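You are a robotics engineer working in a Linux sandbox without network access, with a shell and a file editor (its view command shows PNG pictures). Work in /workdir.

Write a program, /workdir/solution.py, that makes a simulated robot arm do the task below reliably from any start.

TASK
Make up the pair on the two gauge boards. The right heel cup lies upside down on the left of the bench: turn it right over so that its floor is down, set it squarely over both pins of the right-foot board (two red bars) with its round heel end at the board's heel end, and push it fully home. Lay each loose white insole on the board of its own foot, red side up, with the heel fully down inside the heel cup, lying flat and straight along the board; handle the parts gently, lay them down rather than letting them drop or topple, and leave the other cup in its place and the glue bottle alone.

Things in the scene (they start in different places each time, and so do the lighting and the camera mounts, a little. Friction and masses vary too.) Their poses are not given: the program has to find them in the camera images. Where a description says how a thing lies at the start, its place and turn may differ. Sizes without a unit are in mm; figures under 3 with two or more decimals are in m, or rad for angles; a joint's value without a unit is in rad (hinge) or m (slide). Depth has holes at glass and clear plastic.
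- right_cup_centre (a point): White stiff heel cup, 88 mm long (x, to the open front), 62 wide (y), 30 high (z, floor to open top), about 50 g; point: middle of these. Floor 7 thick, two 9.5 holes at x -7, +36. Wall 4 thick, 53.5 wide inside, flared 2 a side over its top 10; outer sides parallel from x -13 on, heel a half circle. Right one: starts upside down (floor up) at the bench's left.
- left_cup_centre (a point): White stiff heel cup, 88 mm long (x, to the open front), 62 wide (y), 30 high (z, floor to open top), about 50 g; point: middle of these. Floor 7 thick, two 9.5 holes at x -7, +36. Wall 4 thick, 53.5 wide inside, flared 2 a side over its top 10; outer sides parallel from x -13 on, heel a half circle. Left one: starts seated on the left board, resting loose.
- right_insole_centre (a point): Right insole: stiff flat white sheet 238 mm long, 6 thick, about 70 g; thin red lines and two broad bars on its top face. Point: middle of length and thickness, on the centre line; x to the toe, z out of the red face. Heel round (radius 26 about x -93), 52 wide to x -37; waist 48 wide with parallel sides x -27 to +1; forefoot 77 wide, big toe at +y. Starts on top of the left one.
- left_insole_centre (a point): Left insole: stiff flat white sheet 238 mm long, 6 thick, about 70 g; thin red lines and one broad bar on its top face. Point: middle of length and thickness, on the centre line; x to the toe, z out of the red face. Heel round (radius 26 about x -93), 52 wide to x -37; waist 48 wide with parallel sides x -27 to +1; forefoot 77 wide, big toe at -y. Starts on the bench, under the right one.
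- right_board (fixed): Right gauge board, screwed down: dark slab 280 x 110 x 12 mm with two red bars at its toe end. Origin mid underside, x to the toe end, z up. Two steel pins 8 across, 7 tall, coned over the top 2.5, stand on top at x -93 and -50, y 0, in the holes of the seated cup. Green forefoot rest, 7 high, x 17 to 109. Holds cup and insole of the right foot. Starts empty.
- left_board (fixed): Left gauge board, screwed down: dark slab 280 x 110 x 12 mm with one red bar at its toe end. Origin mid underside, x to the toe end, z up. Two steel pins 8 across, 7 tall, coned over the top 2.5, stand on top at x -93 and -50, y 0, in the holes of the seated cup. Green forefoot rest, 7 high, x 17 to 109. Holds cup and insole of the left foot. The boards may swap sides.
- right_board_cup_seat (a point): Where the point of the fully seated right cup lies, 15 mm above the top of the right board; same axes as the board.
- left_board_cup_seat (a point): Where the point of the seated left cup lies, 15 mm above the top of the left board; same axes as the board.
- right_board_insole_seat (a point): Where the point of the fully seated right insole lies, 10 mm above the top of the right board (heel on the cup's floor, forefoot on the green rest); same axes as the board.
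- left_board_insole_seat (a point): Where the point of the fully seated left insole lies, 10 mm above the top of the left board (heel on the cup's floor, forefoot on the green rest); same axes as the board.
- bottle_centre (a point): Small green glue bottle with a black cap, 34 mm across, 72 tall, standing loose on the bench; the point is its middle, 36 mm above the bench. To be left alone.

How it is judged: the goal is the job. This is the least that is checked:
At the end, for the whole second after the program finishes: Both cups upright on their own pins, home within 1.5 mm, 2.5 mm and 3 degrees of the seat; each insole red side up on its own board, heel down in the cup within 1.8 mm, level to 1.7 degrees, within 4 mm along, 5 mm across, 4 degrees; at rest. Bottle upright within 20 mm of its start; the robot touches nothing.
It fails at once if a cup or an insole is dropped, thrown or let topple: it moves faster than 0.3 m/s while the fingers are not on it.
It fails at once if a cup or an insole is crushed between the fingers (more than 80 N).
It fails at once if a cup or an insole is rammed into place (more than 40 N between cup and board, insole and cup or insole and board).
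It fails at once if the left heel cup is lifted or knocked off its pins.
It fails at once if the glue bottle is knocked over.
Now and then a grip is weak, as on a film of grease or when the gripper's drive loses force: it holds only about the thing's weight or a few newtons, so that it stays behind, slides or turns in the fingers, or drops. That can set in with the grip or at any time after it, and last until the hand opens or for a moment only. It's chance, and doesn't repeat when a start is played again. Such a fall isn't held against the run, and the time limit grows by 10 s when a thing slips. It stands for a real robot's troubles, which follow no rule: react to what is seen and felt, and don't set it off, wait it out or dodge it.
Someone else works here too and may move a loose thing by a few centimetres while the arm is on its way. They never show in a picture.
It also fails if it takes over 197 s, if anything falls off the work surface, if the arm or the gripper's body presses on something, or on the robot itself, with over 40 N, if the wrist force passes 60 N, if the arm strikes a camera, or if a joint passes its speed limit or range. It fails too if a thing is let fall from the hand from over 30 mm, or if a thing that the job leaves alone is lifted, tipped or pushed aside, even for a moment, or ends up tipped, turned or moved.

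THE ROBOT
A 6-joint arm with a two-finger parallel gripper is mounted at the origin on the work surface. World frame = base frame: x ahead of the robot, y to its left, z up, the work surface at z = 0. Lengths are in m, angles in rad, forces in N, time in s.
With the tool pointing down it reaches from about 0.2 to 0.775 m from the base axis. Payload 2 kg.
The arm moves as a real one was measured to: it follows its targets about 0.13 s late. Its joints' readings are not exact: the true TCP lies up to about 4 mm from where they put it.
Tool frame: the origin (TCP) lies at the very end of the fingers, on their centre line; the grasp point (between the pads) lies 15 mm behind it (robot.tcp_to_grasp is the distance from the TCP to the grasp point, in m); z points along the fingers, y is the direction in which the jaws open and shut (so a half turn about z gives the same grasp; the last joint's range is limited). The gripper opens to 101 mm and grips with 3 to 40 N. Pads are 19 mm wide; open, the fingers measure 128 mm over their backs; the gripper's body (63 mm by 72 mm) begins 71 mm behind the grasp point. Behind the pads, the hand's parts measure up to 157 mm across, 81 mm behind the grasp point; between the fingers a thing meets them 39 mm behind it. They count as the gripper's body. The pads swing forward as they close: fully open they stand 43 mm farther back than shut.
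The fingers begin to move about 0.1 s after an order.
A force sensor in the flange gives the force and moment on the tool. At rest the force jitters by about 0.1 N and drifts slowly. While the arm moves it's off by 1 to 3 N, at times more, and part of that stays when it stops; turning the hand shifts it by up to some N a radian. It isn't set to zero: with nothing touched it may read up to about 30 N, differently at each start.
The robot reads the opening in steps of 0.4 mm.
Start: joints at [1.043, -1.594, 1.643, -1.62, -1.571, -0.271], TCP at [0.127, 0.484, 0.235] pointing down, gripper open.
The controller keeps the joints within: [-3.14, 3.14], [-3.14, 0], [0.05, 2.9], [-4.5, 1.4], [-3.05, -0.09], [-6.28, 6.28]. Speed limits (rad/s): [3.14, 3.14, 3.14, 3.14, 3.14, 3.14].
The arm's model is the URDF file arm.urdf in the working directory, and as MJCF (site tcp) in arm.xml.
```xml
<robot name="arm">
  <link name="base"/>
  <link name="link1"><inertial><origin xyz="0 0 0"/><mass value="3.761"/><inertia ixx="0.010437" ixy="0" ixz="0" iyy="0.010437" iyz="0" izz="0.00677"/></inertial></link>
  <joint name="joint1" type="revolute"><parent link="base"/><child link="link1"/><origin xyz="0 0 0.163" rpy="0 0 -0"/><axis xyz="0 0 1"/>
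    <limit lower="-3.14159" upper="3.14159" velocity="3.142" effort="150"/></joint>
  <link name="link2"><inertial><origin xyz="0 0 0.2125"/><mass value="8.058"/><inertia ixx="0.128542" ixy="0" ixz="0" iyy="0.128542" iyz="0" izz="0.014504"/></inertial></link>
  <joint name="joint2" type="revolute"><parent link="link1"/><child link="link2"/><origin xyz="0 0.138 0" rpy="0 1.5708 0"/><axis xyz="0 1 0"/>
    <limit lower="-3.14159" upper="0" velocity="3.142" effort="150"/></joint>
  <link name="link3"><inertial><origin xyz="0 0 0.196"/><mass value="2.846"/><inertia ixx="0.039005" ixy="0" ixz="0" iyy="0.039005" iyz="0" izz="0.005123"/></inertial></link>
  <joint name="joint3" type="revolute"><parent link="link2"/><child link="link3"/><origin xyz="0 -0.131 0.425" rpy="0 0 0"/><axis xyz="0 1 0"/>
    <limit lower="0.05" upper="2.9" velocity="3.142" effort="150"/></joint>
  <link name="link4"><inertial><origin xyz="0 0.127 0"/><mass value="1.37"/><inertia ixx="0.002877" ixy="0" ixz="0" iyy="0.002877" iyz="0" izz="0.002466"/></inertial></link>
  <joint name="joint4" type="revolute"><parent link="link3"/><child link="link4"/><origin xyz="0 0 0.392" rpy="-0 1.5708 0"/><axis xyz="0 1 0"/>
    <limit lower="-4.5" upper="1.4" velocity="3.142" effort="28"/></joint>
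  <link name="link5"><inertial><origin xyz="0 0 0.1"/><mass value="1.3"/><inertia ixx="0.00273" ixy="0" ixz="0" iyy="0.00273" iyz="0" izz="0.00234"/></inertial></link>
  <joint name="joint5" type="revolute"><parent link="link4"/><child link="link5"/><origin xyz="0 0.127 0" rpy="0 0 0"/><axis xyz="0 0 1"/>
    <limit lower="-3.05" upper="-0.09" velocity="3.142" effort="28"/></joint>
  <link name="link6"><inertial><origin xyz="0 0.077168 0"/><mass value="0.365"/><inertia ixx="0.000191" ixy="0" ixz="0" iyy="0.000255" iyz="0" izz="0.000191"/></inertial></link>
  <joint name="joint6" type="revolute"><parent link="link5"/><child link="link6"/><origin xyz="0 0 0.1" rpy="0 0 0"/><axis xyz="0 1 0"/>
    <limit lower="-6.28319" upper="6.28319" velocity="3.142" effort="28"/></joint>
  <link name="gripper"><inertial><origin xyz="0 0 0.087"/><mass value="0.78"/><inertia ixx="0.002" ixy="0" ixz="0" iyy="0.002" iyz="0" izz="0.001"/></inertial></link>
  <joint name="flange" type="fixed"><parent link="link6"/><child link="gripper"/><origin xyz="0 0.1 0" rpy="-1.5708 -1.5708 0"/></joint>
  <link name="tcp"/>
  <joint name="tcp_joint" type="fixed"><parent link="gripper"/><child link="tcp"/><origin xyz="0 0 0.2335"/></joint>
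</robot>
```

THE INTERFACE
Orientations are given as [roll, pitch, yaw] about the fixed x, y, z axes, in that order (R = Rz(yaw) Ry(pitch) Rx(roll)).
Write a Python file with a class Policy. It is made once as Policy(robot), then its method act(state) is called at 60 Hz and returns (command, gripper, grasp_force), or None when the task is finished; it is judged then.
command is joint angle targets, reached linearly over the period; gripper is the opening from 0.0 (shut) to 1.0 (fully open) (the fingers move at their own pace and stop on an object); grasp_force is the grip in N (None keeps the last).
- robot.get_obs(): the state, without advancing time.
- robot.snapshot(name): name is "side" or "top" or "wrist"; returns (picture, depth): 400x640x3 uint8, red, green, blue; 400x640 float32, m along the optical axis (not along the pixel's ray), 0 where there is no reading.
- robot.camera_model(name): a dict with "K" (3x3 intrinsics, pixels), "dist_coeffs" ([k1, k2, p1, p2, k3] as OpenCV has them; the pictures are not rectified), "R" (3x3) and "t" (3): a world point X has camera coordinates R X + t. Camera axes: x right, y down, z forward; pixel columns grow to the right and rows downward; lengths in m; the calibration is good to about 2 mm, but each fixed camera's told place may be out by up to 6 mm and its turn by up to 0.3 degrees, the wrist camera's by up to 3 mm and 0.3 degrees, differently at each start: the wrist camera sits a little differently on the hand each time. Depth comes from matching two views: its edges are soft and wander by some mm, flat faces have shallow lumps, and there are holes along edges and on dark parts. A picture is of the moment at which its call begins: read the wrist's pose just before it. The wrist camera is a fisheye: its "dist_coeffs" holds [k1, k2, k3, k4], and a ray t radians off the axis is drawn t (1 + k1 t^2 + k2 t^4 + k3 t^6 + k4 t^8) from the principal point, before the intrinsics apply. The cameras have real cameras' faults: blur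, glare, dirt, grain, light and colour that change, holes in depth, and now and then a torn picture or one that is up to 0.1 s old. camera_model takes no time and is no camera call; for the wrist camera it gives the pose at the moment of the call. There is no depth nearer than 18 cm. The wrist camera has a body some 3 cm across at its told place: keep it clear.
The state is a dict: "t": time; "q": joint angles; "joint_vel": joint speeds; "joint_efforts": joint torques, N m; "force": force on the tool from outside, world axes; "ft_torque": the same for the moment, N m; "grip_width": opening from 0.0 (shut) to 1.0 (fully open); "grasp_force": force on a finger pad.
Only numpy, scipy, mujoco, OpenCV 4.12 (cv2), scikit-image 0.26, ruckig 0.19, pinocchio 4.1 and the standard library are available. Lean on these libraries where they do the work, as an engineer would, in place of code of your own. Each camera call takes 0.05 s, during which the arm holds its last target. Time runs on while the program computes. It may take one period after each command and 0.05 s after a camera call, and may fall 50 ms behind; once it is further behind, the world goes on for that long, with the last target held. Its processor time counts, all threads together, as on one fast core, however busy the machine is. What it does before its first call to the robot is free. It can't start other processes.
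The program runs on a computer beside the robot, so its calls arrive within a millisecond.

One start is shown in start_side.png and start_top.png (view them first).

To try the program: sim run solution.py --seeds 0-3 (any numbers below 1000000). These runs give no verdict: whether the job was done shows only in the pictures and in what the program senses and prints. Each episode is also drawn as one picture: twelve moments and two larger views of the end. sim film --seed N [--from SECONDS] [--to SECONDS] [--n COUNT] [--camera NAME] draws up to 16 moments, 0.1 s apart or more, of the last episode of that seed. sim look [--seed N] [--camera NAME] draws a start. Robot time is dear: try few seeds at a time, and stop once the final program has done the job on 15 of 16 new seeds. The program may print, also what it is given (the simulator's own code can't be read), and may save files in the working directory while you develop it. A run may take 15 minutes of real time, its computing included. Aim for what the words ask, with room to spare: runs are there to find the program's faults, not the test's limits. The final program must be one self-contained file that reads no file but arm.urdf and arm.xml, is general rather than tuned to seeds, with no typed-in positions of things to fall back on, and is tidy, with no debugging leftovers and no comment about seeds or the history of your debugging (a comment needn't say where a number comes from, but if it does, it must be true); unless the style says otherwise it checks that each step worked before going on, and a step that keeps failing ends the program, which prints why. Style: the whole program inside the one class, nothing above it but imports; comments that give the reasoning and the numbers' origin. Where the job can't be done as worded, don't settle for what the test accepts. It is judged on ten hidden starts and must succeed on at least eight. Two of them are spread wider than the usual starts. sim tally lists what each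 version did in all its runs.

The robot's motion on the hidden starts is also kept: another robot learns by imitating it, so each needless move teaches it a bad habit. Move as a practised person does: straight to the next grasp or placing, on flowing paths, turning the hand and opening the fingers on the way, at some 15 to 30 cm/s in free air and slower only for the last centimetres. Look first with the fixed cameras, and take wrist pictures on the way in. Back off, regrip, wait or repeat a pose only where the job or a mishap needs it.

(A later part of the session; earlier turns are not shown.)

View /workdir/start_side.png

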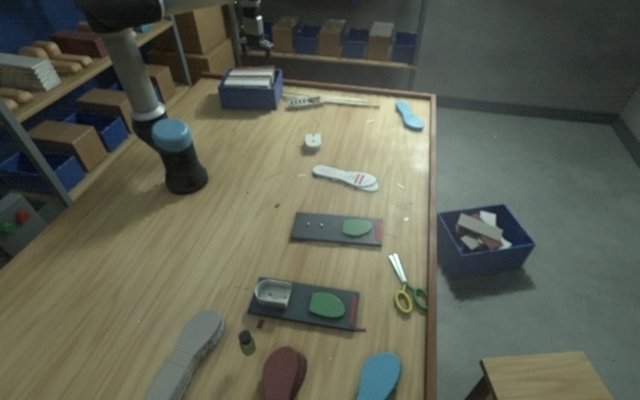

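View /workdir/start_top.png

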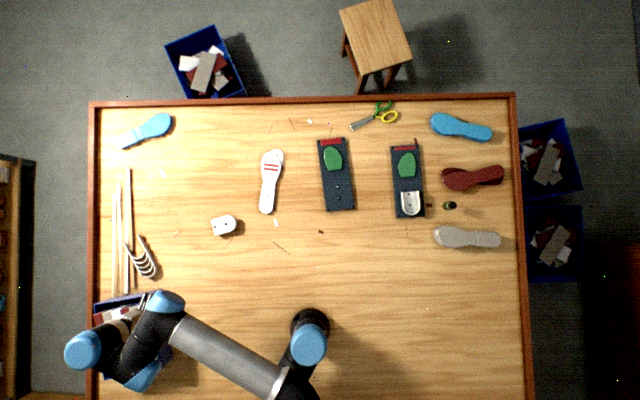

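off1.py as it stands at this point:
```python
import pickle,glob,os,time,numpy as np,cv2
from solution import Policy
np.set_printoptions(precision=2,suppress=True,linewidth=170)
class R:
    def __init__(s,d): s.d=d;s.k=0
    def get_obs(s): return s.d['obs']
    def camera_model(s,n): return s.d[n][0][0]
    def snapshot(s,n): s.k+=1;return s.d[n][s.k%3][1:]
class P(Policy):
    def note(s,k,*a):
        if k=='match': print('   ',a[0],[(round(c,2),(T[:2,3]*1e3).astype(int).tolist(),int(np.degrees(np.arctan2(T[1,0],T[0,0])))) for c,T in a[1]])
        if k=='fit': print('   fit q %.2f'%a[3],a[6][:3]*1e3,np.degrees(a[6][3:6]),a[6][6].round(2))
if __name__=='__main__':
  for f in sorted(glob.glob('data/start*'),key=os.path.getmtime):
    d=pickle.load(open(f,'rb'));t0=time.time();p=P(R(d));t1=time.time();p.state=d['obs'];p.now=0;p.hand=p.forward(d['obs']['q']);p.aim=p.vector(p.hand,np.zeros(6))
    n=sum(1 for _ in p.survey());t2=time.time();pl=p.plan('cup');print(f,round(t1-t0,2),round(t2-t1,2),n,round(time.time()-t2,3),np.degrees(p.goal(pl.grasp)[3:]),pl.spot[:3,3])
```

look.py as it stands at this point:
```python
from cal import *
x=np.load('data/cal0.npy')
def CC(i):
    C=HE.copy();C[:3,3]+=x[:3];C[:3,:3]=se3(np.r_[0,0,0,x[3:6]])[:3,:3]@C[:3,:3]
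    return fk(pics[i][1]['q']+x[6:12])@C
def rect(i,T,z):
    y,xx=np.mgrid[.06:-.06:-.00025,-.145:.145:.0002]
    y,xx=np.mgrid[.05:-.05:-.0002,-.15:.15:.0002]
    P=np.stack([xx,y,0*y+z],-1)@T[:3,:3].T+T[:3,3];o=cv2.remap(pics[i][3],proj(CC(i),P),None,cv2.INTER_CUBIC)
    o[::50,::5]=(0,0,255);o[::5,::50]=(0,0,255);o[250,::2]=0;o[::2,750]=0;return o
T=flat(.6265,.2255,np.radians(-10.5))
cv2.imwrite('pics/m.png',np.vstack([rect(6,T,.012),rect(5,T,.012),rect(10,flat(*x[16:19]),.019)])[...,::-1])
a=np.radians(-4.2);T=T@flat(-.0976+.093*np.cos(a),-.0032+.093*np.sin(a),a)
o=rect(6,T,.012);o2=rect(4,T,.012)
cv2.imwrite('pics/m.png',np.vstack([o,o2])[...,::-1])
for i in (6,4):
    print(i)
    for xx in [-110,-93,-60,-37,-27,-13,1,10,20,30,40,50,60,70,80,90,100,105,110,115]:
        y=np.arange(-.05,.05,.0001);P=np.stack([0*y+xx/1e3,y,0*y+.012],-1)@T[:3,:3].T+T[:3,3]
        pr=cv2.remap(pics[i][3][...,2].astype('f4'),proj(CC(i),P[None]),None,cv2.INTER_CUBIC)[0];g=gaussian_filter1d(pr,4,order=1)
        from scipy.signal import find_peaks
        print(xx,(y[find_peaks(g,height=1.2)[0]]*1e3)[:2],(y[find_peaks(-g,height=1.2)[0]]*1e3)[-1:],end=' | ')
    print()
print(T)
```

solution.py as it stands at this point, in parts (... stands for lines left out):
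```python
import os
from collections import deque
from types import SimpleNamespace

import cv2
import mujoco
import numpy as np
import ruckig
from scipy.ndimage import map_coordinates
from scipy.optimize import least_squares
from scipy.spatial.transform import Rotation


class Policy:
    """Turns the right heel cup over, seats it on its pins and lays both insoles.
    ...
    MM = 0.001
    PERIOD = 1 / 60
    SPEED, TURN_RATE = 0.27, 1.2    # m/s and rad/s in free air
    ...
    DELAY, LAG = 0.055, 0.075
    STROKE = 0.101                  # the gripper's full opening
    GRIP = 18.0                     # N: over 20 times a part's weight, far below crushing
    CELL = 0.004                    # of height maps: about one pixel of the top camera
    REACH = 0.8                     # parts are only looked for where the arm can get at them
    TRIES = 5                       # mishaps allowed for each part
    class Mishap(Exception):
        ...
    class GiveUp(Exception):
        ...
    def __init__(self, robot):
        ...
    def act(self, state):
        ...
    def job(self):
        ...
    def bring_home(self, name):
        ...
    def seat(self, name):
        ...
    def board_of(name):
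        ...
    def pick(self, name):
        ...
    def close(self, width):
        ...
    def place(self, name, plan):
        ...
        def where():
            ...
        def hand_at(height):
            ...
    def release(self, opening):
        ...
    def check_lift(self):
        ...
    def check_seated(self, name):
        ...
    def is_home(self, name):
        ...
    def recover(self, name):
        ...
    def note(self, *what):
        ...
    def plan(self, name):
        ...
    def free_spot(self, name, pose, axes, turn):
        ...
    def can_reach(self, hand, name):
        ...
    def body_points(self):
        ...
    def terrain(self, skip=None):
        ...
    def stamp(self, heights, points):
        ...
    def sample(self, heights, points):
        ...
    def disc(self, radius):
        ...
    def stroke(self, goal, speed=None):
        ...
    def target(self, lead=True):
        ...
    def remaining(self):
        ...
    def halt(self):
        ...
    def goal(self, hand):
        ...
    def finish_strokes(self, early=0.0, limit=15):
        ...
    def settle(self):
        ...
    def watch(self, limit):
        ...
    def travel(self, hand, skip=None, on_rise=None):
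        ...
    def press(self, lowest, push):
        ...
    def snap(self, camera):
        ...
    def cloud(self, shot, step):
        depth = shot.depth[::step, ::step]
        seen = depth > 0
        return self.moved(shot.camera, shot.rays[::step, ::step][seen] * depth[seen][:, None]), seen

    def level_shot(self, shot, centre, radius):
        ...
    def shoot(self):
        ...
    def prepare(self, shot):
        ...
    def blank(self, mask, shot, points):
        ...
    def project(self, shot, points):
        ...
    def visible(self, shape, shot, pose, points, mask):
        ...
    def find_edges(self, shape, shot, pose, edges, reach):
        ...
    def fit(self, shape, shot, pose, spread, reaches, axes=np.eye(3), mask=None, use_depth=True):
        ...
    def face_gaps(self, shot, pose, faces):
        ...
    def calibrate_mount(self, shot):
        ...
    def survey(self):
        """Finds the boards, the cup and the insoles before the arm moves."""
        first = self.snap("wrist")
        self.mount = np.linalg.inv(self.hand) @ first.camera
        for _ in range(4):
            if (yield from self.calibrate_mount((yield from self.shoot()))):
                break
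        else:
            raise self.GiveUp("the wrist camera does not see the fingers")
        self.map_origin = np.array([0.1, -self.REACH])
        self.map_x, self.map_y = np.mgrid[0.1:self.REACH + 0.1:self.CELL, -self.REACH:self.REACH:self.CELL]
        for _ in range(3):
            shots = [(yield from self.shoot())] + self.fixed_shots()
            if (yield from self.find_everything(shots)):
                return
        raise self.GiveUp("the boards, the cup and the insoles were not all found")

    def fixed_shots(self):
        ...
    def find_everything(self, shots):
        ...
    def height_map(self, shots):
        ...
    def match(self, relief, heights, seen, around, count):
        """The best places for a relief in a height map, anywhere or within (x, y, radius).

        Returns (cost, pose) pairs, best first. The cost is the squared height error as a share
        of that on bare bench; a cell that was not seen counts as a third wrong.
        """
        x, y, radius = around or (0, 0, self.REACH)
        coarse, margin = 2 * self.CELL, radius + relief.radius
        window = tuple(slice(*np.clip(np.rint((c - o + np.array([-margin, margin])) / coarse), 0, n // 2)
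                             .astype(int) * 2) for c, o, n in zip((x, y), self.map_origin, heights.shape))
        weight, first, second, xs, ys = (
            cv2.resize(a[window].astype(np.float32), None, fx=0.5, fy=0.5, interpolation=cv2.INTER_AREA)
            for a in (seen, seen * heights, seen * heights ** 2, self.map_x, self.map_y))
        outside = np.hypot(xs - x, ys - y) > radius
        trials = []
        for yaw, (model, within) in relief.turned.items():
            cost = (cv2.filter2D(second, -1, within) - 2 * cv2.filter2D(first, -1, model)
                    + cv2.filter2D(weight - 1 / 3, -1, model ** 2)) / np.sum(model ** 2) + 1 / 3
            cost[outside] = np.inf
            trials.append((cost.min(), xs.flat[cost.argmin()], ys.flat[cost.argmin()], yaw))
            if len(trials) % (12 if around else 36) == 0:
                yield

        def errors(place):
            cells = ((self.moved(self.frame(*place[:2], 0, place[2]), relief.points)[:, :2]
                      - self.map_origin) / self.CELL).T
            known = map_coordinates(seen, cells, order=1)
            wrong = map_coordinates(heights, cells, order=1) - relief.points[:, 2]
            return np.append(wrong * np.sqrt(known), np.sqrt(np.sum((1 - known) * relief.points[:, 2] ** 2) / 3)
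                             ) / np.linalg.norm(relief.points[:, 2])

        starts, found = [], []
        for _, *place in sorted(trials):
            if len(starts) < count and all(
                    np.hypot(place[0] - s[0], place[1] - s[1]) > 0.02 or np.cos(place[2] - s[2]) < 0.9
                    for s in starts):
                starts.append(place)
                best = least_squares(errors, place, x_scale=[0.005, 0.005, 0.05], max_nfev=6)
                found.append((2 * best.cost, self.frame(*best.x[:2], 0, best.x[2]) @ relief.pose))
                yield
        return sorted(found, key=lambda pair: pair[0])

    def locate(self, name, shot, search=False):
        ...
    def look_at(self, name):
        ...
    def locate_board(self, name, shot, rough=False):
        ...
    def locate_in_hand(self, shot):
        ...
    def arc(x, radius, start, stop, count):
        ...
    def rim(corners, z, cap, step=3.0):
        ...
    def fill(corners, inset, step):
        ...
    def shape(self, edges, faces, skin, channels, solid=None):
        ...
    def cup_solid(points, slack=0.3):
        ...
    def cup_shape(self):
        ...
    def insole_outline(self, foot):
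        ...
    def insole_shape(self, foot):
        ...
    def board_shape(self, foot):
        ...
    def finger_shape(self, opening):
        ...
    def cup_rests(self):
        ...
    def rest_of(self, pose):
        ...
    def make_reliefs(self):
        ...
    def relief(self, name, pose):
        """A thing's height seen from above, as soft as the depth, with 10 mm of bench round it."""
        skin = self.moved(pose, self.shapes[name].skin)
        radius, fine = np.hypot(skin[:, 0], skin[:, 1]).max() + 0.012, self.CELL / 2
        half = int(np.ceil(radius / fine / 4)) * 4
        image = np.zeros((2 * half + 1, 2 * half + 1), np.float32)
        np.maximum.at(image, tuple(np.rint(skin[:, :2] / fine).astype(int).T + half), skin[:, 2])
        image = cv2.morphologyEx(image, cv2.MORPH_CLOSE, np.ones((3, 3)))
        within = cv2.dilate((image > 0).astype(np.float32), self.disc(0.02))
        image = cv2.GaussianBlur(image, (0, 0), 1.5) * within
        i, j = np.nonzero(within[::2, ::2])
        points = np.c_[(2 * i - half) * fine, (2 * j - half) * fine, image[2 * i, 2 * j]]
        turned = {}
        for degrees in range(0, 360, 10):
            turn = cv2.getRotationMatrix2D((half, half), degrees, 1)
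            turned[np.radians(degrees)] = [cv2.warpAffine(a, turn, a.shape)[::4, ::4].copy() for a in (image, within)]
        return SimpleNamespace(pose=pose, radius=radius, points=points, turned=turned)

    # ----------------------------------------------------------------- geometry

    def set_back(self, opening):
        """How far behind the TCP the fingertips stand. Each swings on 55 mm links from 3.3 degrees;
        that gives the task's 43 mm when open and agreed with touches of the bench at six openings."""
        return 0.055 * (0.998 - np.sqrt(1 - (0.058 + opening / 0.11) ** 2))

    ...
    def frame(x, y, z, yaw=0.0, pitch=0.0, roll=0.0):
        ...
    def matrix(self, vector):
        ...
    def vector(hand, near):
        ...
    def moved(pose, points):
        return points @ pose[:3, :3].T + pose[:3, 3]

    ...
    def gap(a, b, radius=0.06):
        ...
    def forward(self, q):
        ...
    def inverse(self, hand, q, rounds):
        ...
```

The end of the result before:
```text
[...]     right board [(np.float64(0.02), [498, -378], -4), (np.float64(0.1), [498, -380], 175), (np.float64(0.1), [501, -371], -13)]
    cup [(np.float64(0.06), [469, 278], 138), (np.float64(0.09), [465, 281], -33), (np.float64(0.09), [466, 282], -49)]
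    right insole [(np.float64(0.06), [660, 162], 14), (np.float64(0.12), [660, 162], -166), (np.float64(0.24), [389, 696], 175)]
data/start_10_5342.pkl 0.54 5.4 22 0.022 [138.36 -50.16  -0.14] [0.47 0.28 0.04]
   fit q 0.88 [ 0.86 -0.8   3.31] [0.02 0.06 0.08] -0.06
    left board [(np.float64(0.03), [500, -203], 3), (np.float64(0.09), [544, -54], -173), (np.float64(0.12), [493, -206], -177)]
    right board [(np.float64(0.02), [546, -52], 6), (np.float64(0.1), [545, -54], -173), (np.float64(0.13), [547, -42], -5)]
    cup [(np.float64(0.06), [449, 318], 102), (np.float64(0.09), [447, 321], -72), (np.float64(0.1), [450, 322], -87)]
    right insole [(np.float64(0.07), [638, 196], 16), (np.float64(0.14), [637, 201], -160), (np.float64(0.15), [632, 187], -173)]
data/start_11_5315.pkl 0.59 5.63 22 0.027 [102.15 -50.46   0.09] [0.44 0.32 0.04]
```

```bash
cd /workdir; cat > prof.py <<'E'
from off1 import *
import cProfile,pstats
d=pickle.load(open('data/start_0_1228.pkl','rb'));p=P(R(d));p.state=d['obs'];p.now=0;p.hand=p.forward(d['obs']['q']);p.aim=p.vector(p.hand,np.zeros(6))
cProfile.run('sum(1 for _ in p.survey())','/tmp/p');pstats.Stats('/tmp/p').sort_stats('tottime').print_stats(10)
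E
python prof.py | tail -18; env | grep -i -E "thread|omp"; python -c "
import numpy as np;np.show_config()" | grep -i -A3 '"blas'
```

```text
         56900 function calls (56767 primitive calls) in 5.748 seconds

   Ordered by: internal time
   List reduced from 366 to 10 due to restriction <10>

   ncalls  tottime  percall  cumtime  percall filename:lineno(function)
      432    4.839    0.011    4.839    0.011 {filter2D}
      314    0.149    0.000    0.149    0.000 /workdir/solution.py:980(moved)
      570    0.103    0.000    0.103    0.000 {built-in method scipy.ndimage._nd_image.geometric_transform}
        2    0.072    0.036    0.072    0.036 {undistortPoints}
       20    0.059    0.003    5.342    0.267 /workdir/solution.py:706(match)
      285    0.054    0.000    0.294    0.001 /workdir/solution.py:729(errors)
        1    0.052    0.052    0.210    0.210 /workdir/solution.py:691(height_map)
        7    0.043    0.006    0.158    0.023 /workdir/solution.py:476(cloud)
      306    0.036    0.000    0.048    0.000 /workdir/solution.py:964(frame)
     1202    0.019    0.000    0.019    0.000 {method 'reduce' of 'numpy.ufunc' objects}


    "blas": {
      "name": "scipy-openblas",
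      "found": true,
      "version": "0.3.30",
numpy/__config__.py:155: UserWarning: Install `pyyaml` for better output
  warnings.warn("Install `pyyaml` for better output", stacklevel=1)
```

```bash
cd /workdir; wc solution.py; python - <<'E'
s=open('solution.py').read()
a=s.index("        outside = np.hypot(xs - x");b=s.index("        def errors(place)")
s=s[:a]+'''        # The sum of squared errors, multiplied out, is three correlations for each yaw.
        outside, half = np.hypot(xs - x, ys - y) > radius, relief.kernels.shape[-1] // 2
        size = [fft.next_fast_len(n + half + 1, real=True) for n in np.maximum(xs.shape, 2 * half)]
        spectra = fft.rfft2(np.stack([second, -2 * first, weight - np.float32(1 / 3)]), size)
        trials = []
        for yaw, kernels in zip(relief.yaws, relief.kernels):
            cost = fft.irfft2(np.sum(spectra * fft.rfft2(kernels[:, ::-1, ::-1], size), axis=0), size)
            cost = cost[half:half + xs.shape[0], half:half + xs.shape[1]] / kernels[2].sum()
            cost[outside] = np.inf
            trials.append((cost.min(), xs.flat[cost.argmin()], ys.flat[cost.argmin()], yaw))
        yield

'''+s[b:]
a=s.index("        turned = {}\n");b=s.index("    # ----------------------------------------------------------------- geometry")
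s=s[:a]+'''        yaws = np.arange(0, 360, 10.0)
        kernels = [[cv2.warpAffine(a, cv2.getRotationMatrix2D((half, half), yaw, 1), a.shape)[::4, ::4]
                    for a in (within, image, image ** 2)] for yaw in yaws]
        return SimpleNamespace(pose=pose, radius=radius, points=points, yaws=np.radians(yaws),
                               kernels=np.array(kernels))

'''+s[b:]
s=s.replace("from scipy.ndimage","from scipy import fft\nfrom scipy.ndimage")
s=s.replace('''        return self.moved(shot.camera, shot.rays[::step, ::step][seen] * depth[seen][:, None]), seen''','''        return cv2.transform(shot.rays[::step, ::step] * depth[..., None], shot.camera[:3])[seen], seen''')
s=s.replace('''        return points @ pose[:3, :3].T + pose[:3, 3]''','''        points = np.asarray(points, float)
        if not points.size:
            return points
        return cv2.transform(np.ascontiguousarray(points).reshape(1, -1, 3), pose[:3]).reshape(points.shape)''')
s=s.replace('''            if (yield from self.find_everything(shots)):
''','''            if (yield from self.find_everything(shots)):
                yield from self.locate("cup", shots[0], search=True)
''')
open('solution.py','w').write(s)
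E
python prof.py | tail -16
cat > devtail.py <<'E'


import pickle, time, sys
np.set_printoptions(precision=2, suppress=True, linewidth=170)
_Base = Policy
class Policy(_Base):
    VERB = True
    def __init__(s, robot):
        super().__init__(robot); s.log=[]; s.fits=[]; s.shots=[]; s.raw=[]; s.cpu=[]
    def snap(s, camera):
        st=s.robot.get_obs(); cm=s.robot.camera_model(camera); r=super().snap(camera); s.raw.append((camera,st,cm,r.picture,r.depth)); r.idx=len(s.raw)-1; return r
    def note(s, k, *a):
        if k=='fit':
            shape,shot,pose,q,edges,good,tot=a
            nm=[n for n,v in s.shapes.items() if v is shape] or ['fingers']
            s.fits.append((s.now,nm[0],shot.idx,q,s.project(shot,s.moved(pose,edges[:,0])),good,shot.free,pose,shot.camera,shot.hand,s.held))
            if s.VERB: print('%.2f fit %s q%.2f n%d'%(s.now,nm[0],q,len(edges)),tot[:3]*1e3,np.degrees(tot[3:6]),'sw%.2f'%tot[6],'z%.1f lv%.1f'%(pose[2,3]*1e3,(s.level@shot.hand-shot.hand)[2,3]*1e3))
        elif k=='match':
            if 'board' in a[0] or a[0]=='cup': print('match',a[0],(a[1][0][1][:2,3]*1e3).astype(int),end='; ')
            else: print()
        elif k=='inhand': pass
        else: print('%.2f'%s.now,k,*[x*1e3 if i==0 and not isinstance(x,str) else x for i,x in enumerate(a)])
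    def act(s, st):
        t=time.process_time()
        try: r=super().act(st)
        except Exception:
            import traceback; print(traceback.format_exc()); r=None
        s.cpu.append((st['t'],time.process_time()-t))
        s.log.append((st,None if r is None else r[0].copy(),s.opening,s.held))
        if r is None:
            key='%d_%d'%tuple(np.rint(s.pose['right board'][:2,3]*100)) if 'right board' in s.pose else 'x'
            pickle.dump(dict(log=s.log,fits=s.fits,raw=s.raw,cpu=s.cpu,mount=s.mount),open('/workdir/data/run_%s.pkl'%key,'wb')); print('saved',key)
        return r
E
cat > mk.sh <<'E'
cat solution.py devtail.py > dev.py
E
cat > ov.py <<'E'
import pickle,sys,cv2,numpy as np
d=pickle.load(open('data/run_%s.pkl'%sys.argv[1],'rb'));t0,t1=(float(sys.argv[2]),float(sys.argv[3])) if len(sys.argv)>2 else (0,999)
ims={}
for t,nm,idx,q,uv,good,free,*_ in d['fits']:
    if not t0<=t<=t1: continue
    if idx not in ims:
        im=d['raw'][idx][3];im=np.clip(im*min(2,150/im.mean()),0,255).astype('u1')[...,::-1].copy()
        im[cv2.Canny(free*255,50,50)>0]=(255,0,0)
        ims[idx]=[cv2.resize(im[:320,140:460],None,fx=1.5,fy=1.5,interpolation=cv2.INTER_CUBIC),0]
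    im=ims[idx][0];ims[idx][1]+=1
    for p,g in zip(uv,good): cv2.circle(im,tuple(int(v*16) for v in (p-[140,0]+.5)*1.5-.5),16,(0,200,0) if g else (0,0,255),-1,cv2.LINE_AA,4)
    cv2.putText(im,'%.1f %s %.2f'%(t,nm,q),(5,16*ims[idx][1]),0,.5,(255,0,255),2)
L=[v[0] for v in ims.values()][:16];L+=[L[0]*0]*(-len(L)%4)
cv2.imwrite('pics/m.png',np.vstack([np.hstack(L[i:i+4]) for i in range(0,len(L),4)]))
E
sh mk.sh; sim run dev.py --seeds 0-0
```

```text
 1006  6415 53464 solution.py
   Ordered by: internal time
   List reduced from 402 to 10 due to restriction <10>

   ncalls  tottime  percall  cumtime  percall filename:lineno(function)
      185    0.106    0.001    0.106    0.001 {built-in method scipy.fft._pocketfft.pypocketfft.r2c}
      666    0.106    0.000    0.106    0.000 {built-in method scipy.ndimage._nd_image.geometric_transform}
      333    0.067    0.000    0.311    0.001 /workdir/solution.py:733(errors)
        2    0.065    0.033    0.065    0.033 {undistortPoints}
      180    0.051    0.000    0.051    0.000 {built-in method scipy.fft._pocketfft.pypocketfft.c2r}
        2    0.051    0.025    0.107    0.054 /workdir/solution.py:693(height_map)
       24    0.049    0.002    0.760    0.032 /workdir/solution.py:708(match)
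        8    0.047    0.006    0.054    0.007 /workdir/solution.py:477(cloud)
      356    0.037    0.000    0.049    0.000 /workdir/solution.py:968(frame)
     1670    0.031    0.000    0.031    0.000 {method 'reduce' of 'numpy.ufunc' objects}


seed 0: ran (12.57 s, 0.07 s of it while the program computed)
  peaks (forces smoothed over 0.04 s; joint_speed as a share of its limit): {'wrist_N': 3.8, 'joint_speed': 0.55}
  printed:
    0.18 fit fingers q0.71 n80 [ 0.13 -2.38  3.9 ] [0.02 0.06 0.09] sw-0.08 z235.9 lv3.0
    match left board [655  18]; match right board [ 487 -270]; match cup [481 357]; 
    0.82 fit cup q0.40 n126 [-3.48  2.55 -0.37] [-0.13 -0.5   3.29] sw0.25 z14.6 lv-0.9
    0.89 fit cup q0.88 n125 [-9.13  7.22 -0.03] [0.45 0.45 1.74] sw0.00 z15.0 lv-0.9
    3.17 fit cup q0.91 n88 [ 4.07 -4.41 -0.02] [-0.46 -0.02 -0.16] sw0.14 z15.0 lv-1.2
    4.51 fit cup q0.79 n48 [-0.19  0.16  0.43] [ 0.16  0.47 -0.02] sw0.02 z23.3 lv-1.1
    6.76 fit cup q0.81 n47 [ 0.08 -0.    0.21] [ 0.43  0.27 -0.02] sw0.04 z54.6 lv-2.7
    8.04 pressed 1.2634133754863899
    10.41 fit cup q0.42 n159 [2.29 0.95 0.05] [-1.44 -0.57  0.77] sw-0.16 z43.6 lv-0.8
    10.54 fit cup q0.16 n126 [ 5.88 10.44 -3.72] [-0.89  0.76 -1.19] sw0.01 z39.8 lv-0.8
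    10.61 fit cup q0.07 n127 [ 1.05 -0.71 -0.26] [ 0.11 -0.06  0.73] sw-0.00 z43.2 lv-0.8
    10.74 fit cup q0.43 n159 [2.31 0.89 0.08] [-1.37 -0.58  1.6 ] sw-0.17 z43.6 lv-0.8
    10.88 fit cup q0.07 n103 [ 0.43 -1.29 -0.36] [-0.31  0.27 -1.05] sw-0.01 z43.1 lv-0.8
    10.94 fit cup q0.12 n151 [-0.72 -0.25  0.54] [ 1.51 -1.58  1.56] sw0.00 z44.0 lv-0.8
    11.07 fit cup q0.35 n159 [2.31 0.69 0.3 ] [-1.35 -0.78  0.85] sw-0.12 z43.8 lv-0.8
    11.21 fit cup q0.09 n169 [-0.51  1.81  0.4 ] [-0.68  0.02  1.1 ] sw-0.01 z43.9 lv-0.8
    11.28 fit cup q0.05 n129 [ 1.7   0.23 -0.29] [-0.19  0.25  0.12] sw-0.00 z43.2 lv-0.8
    11.3 s, cup: it is not seen where it was
    Stopped: no recovery
    saved 49_-27
seed 0 drawn, picture: /workdir/pics/film_14_0.png
1 run
```

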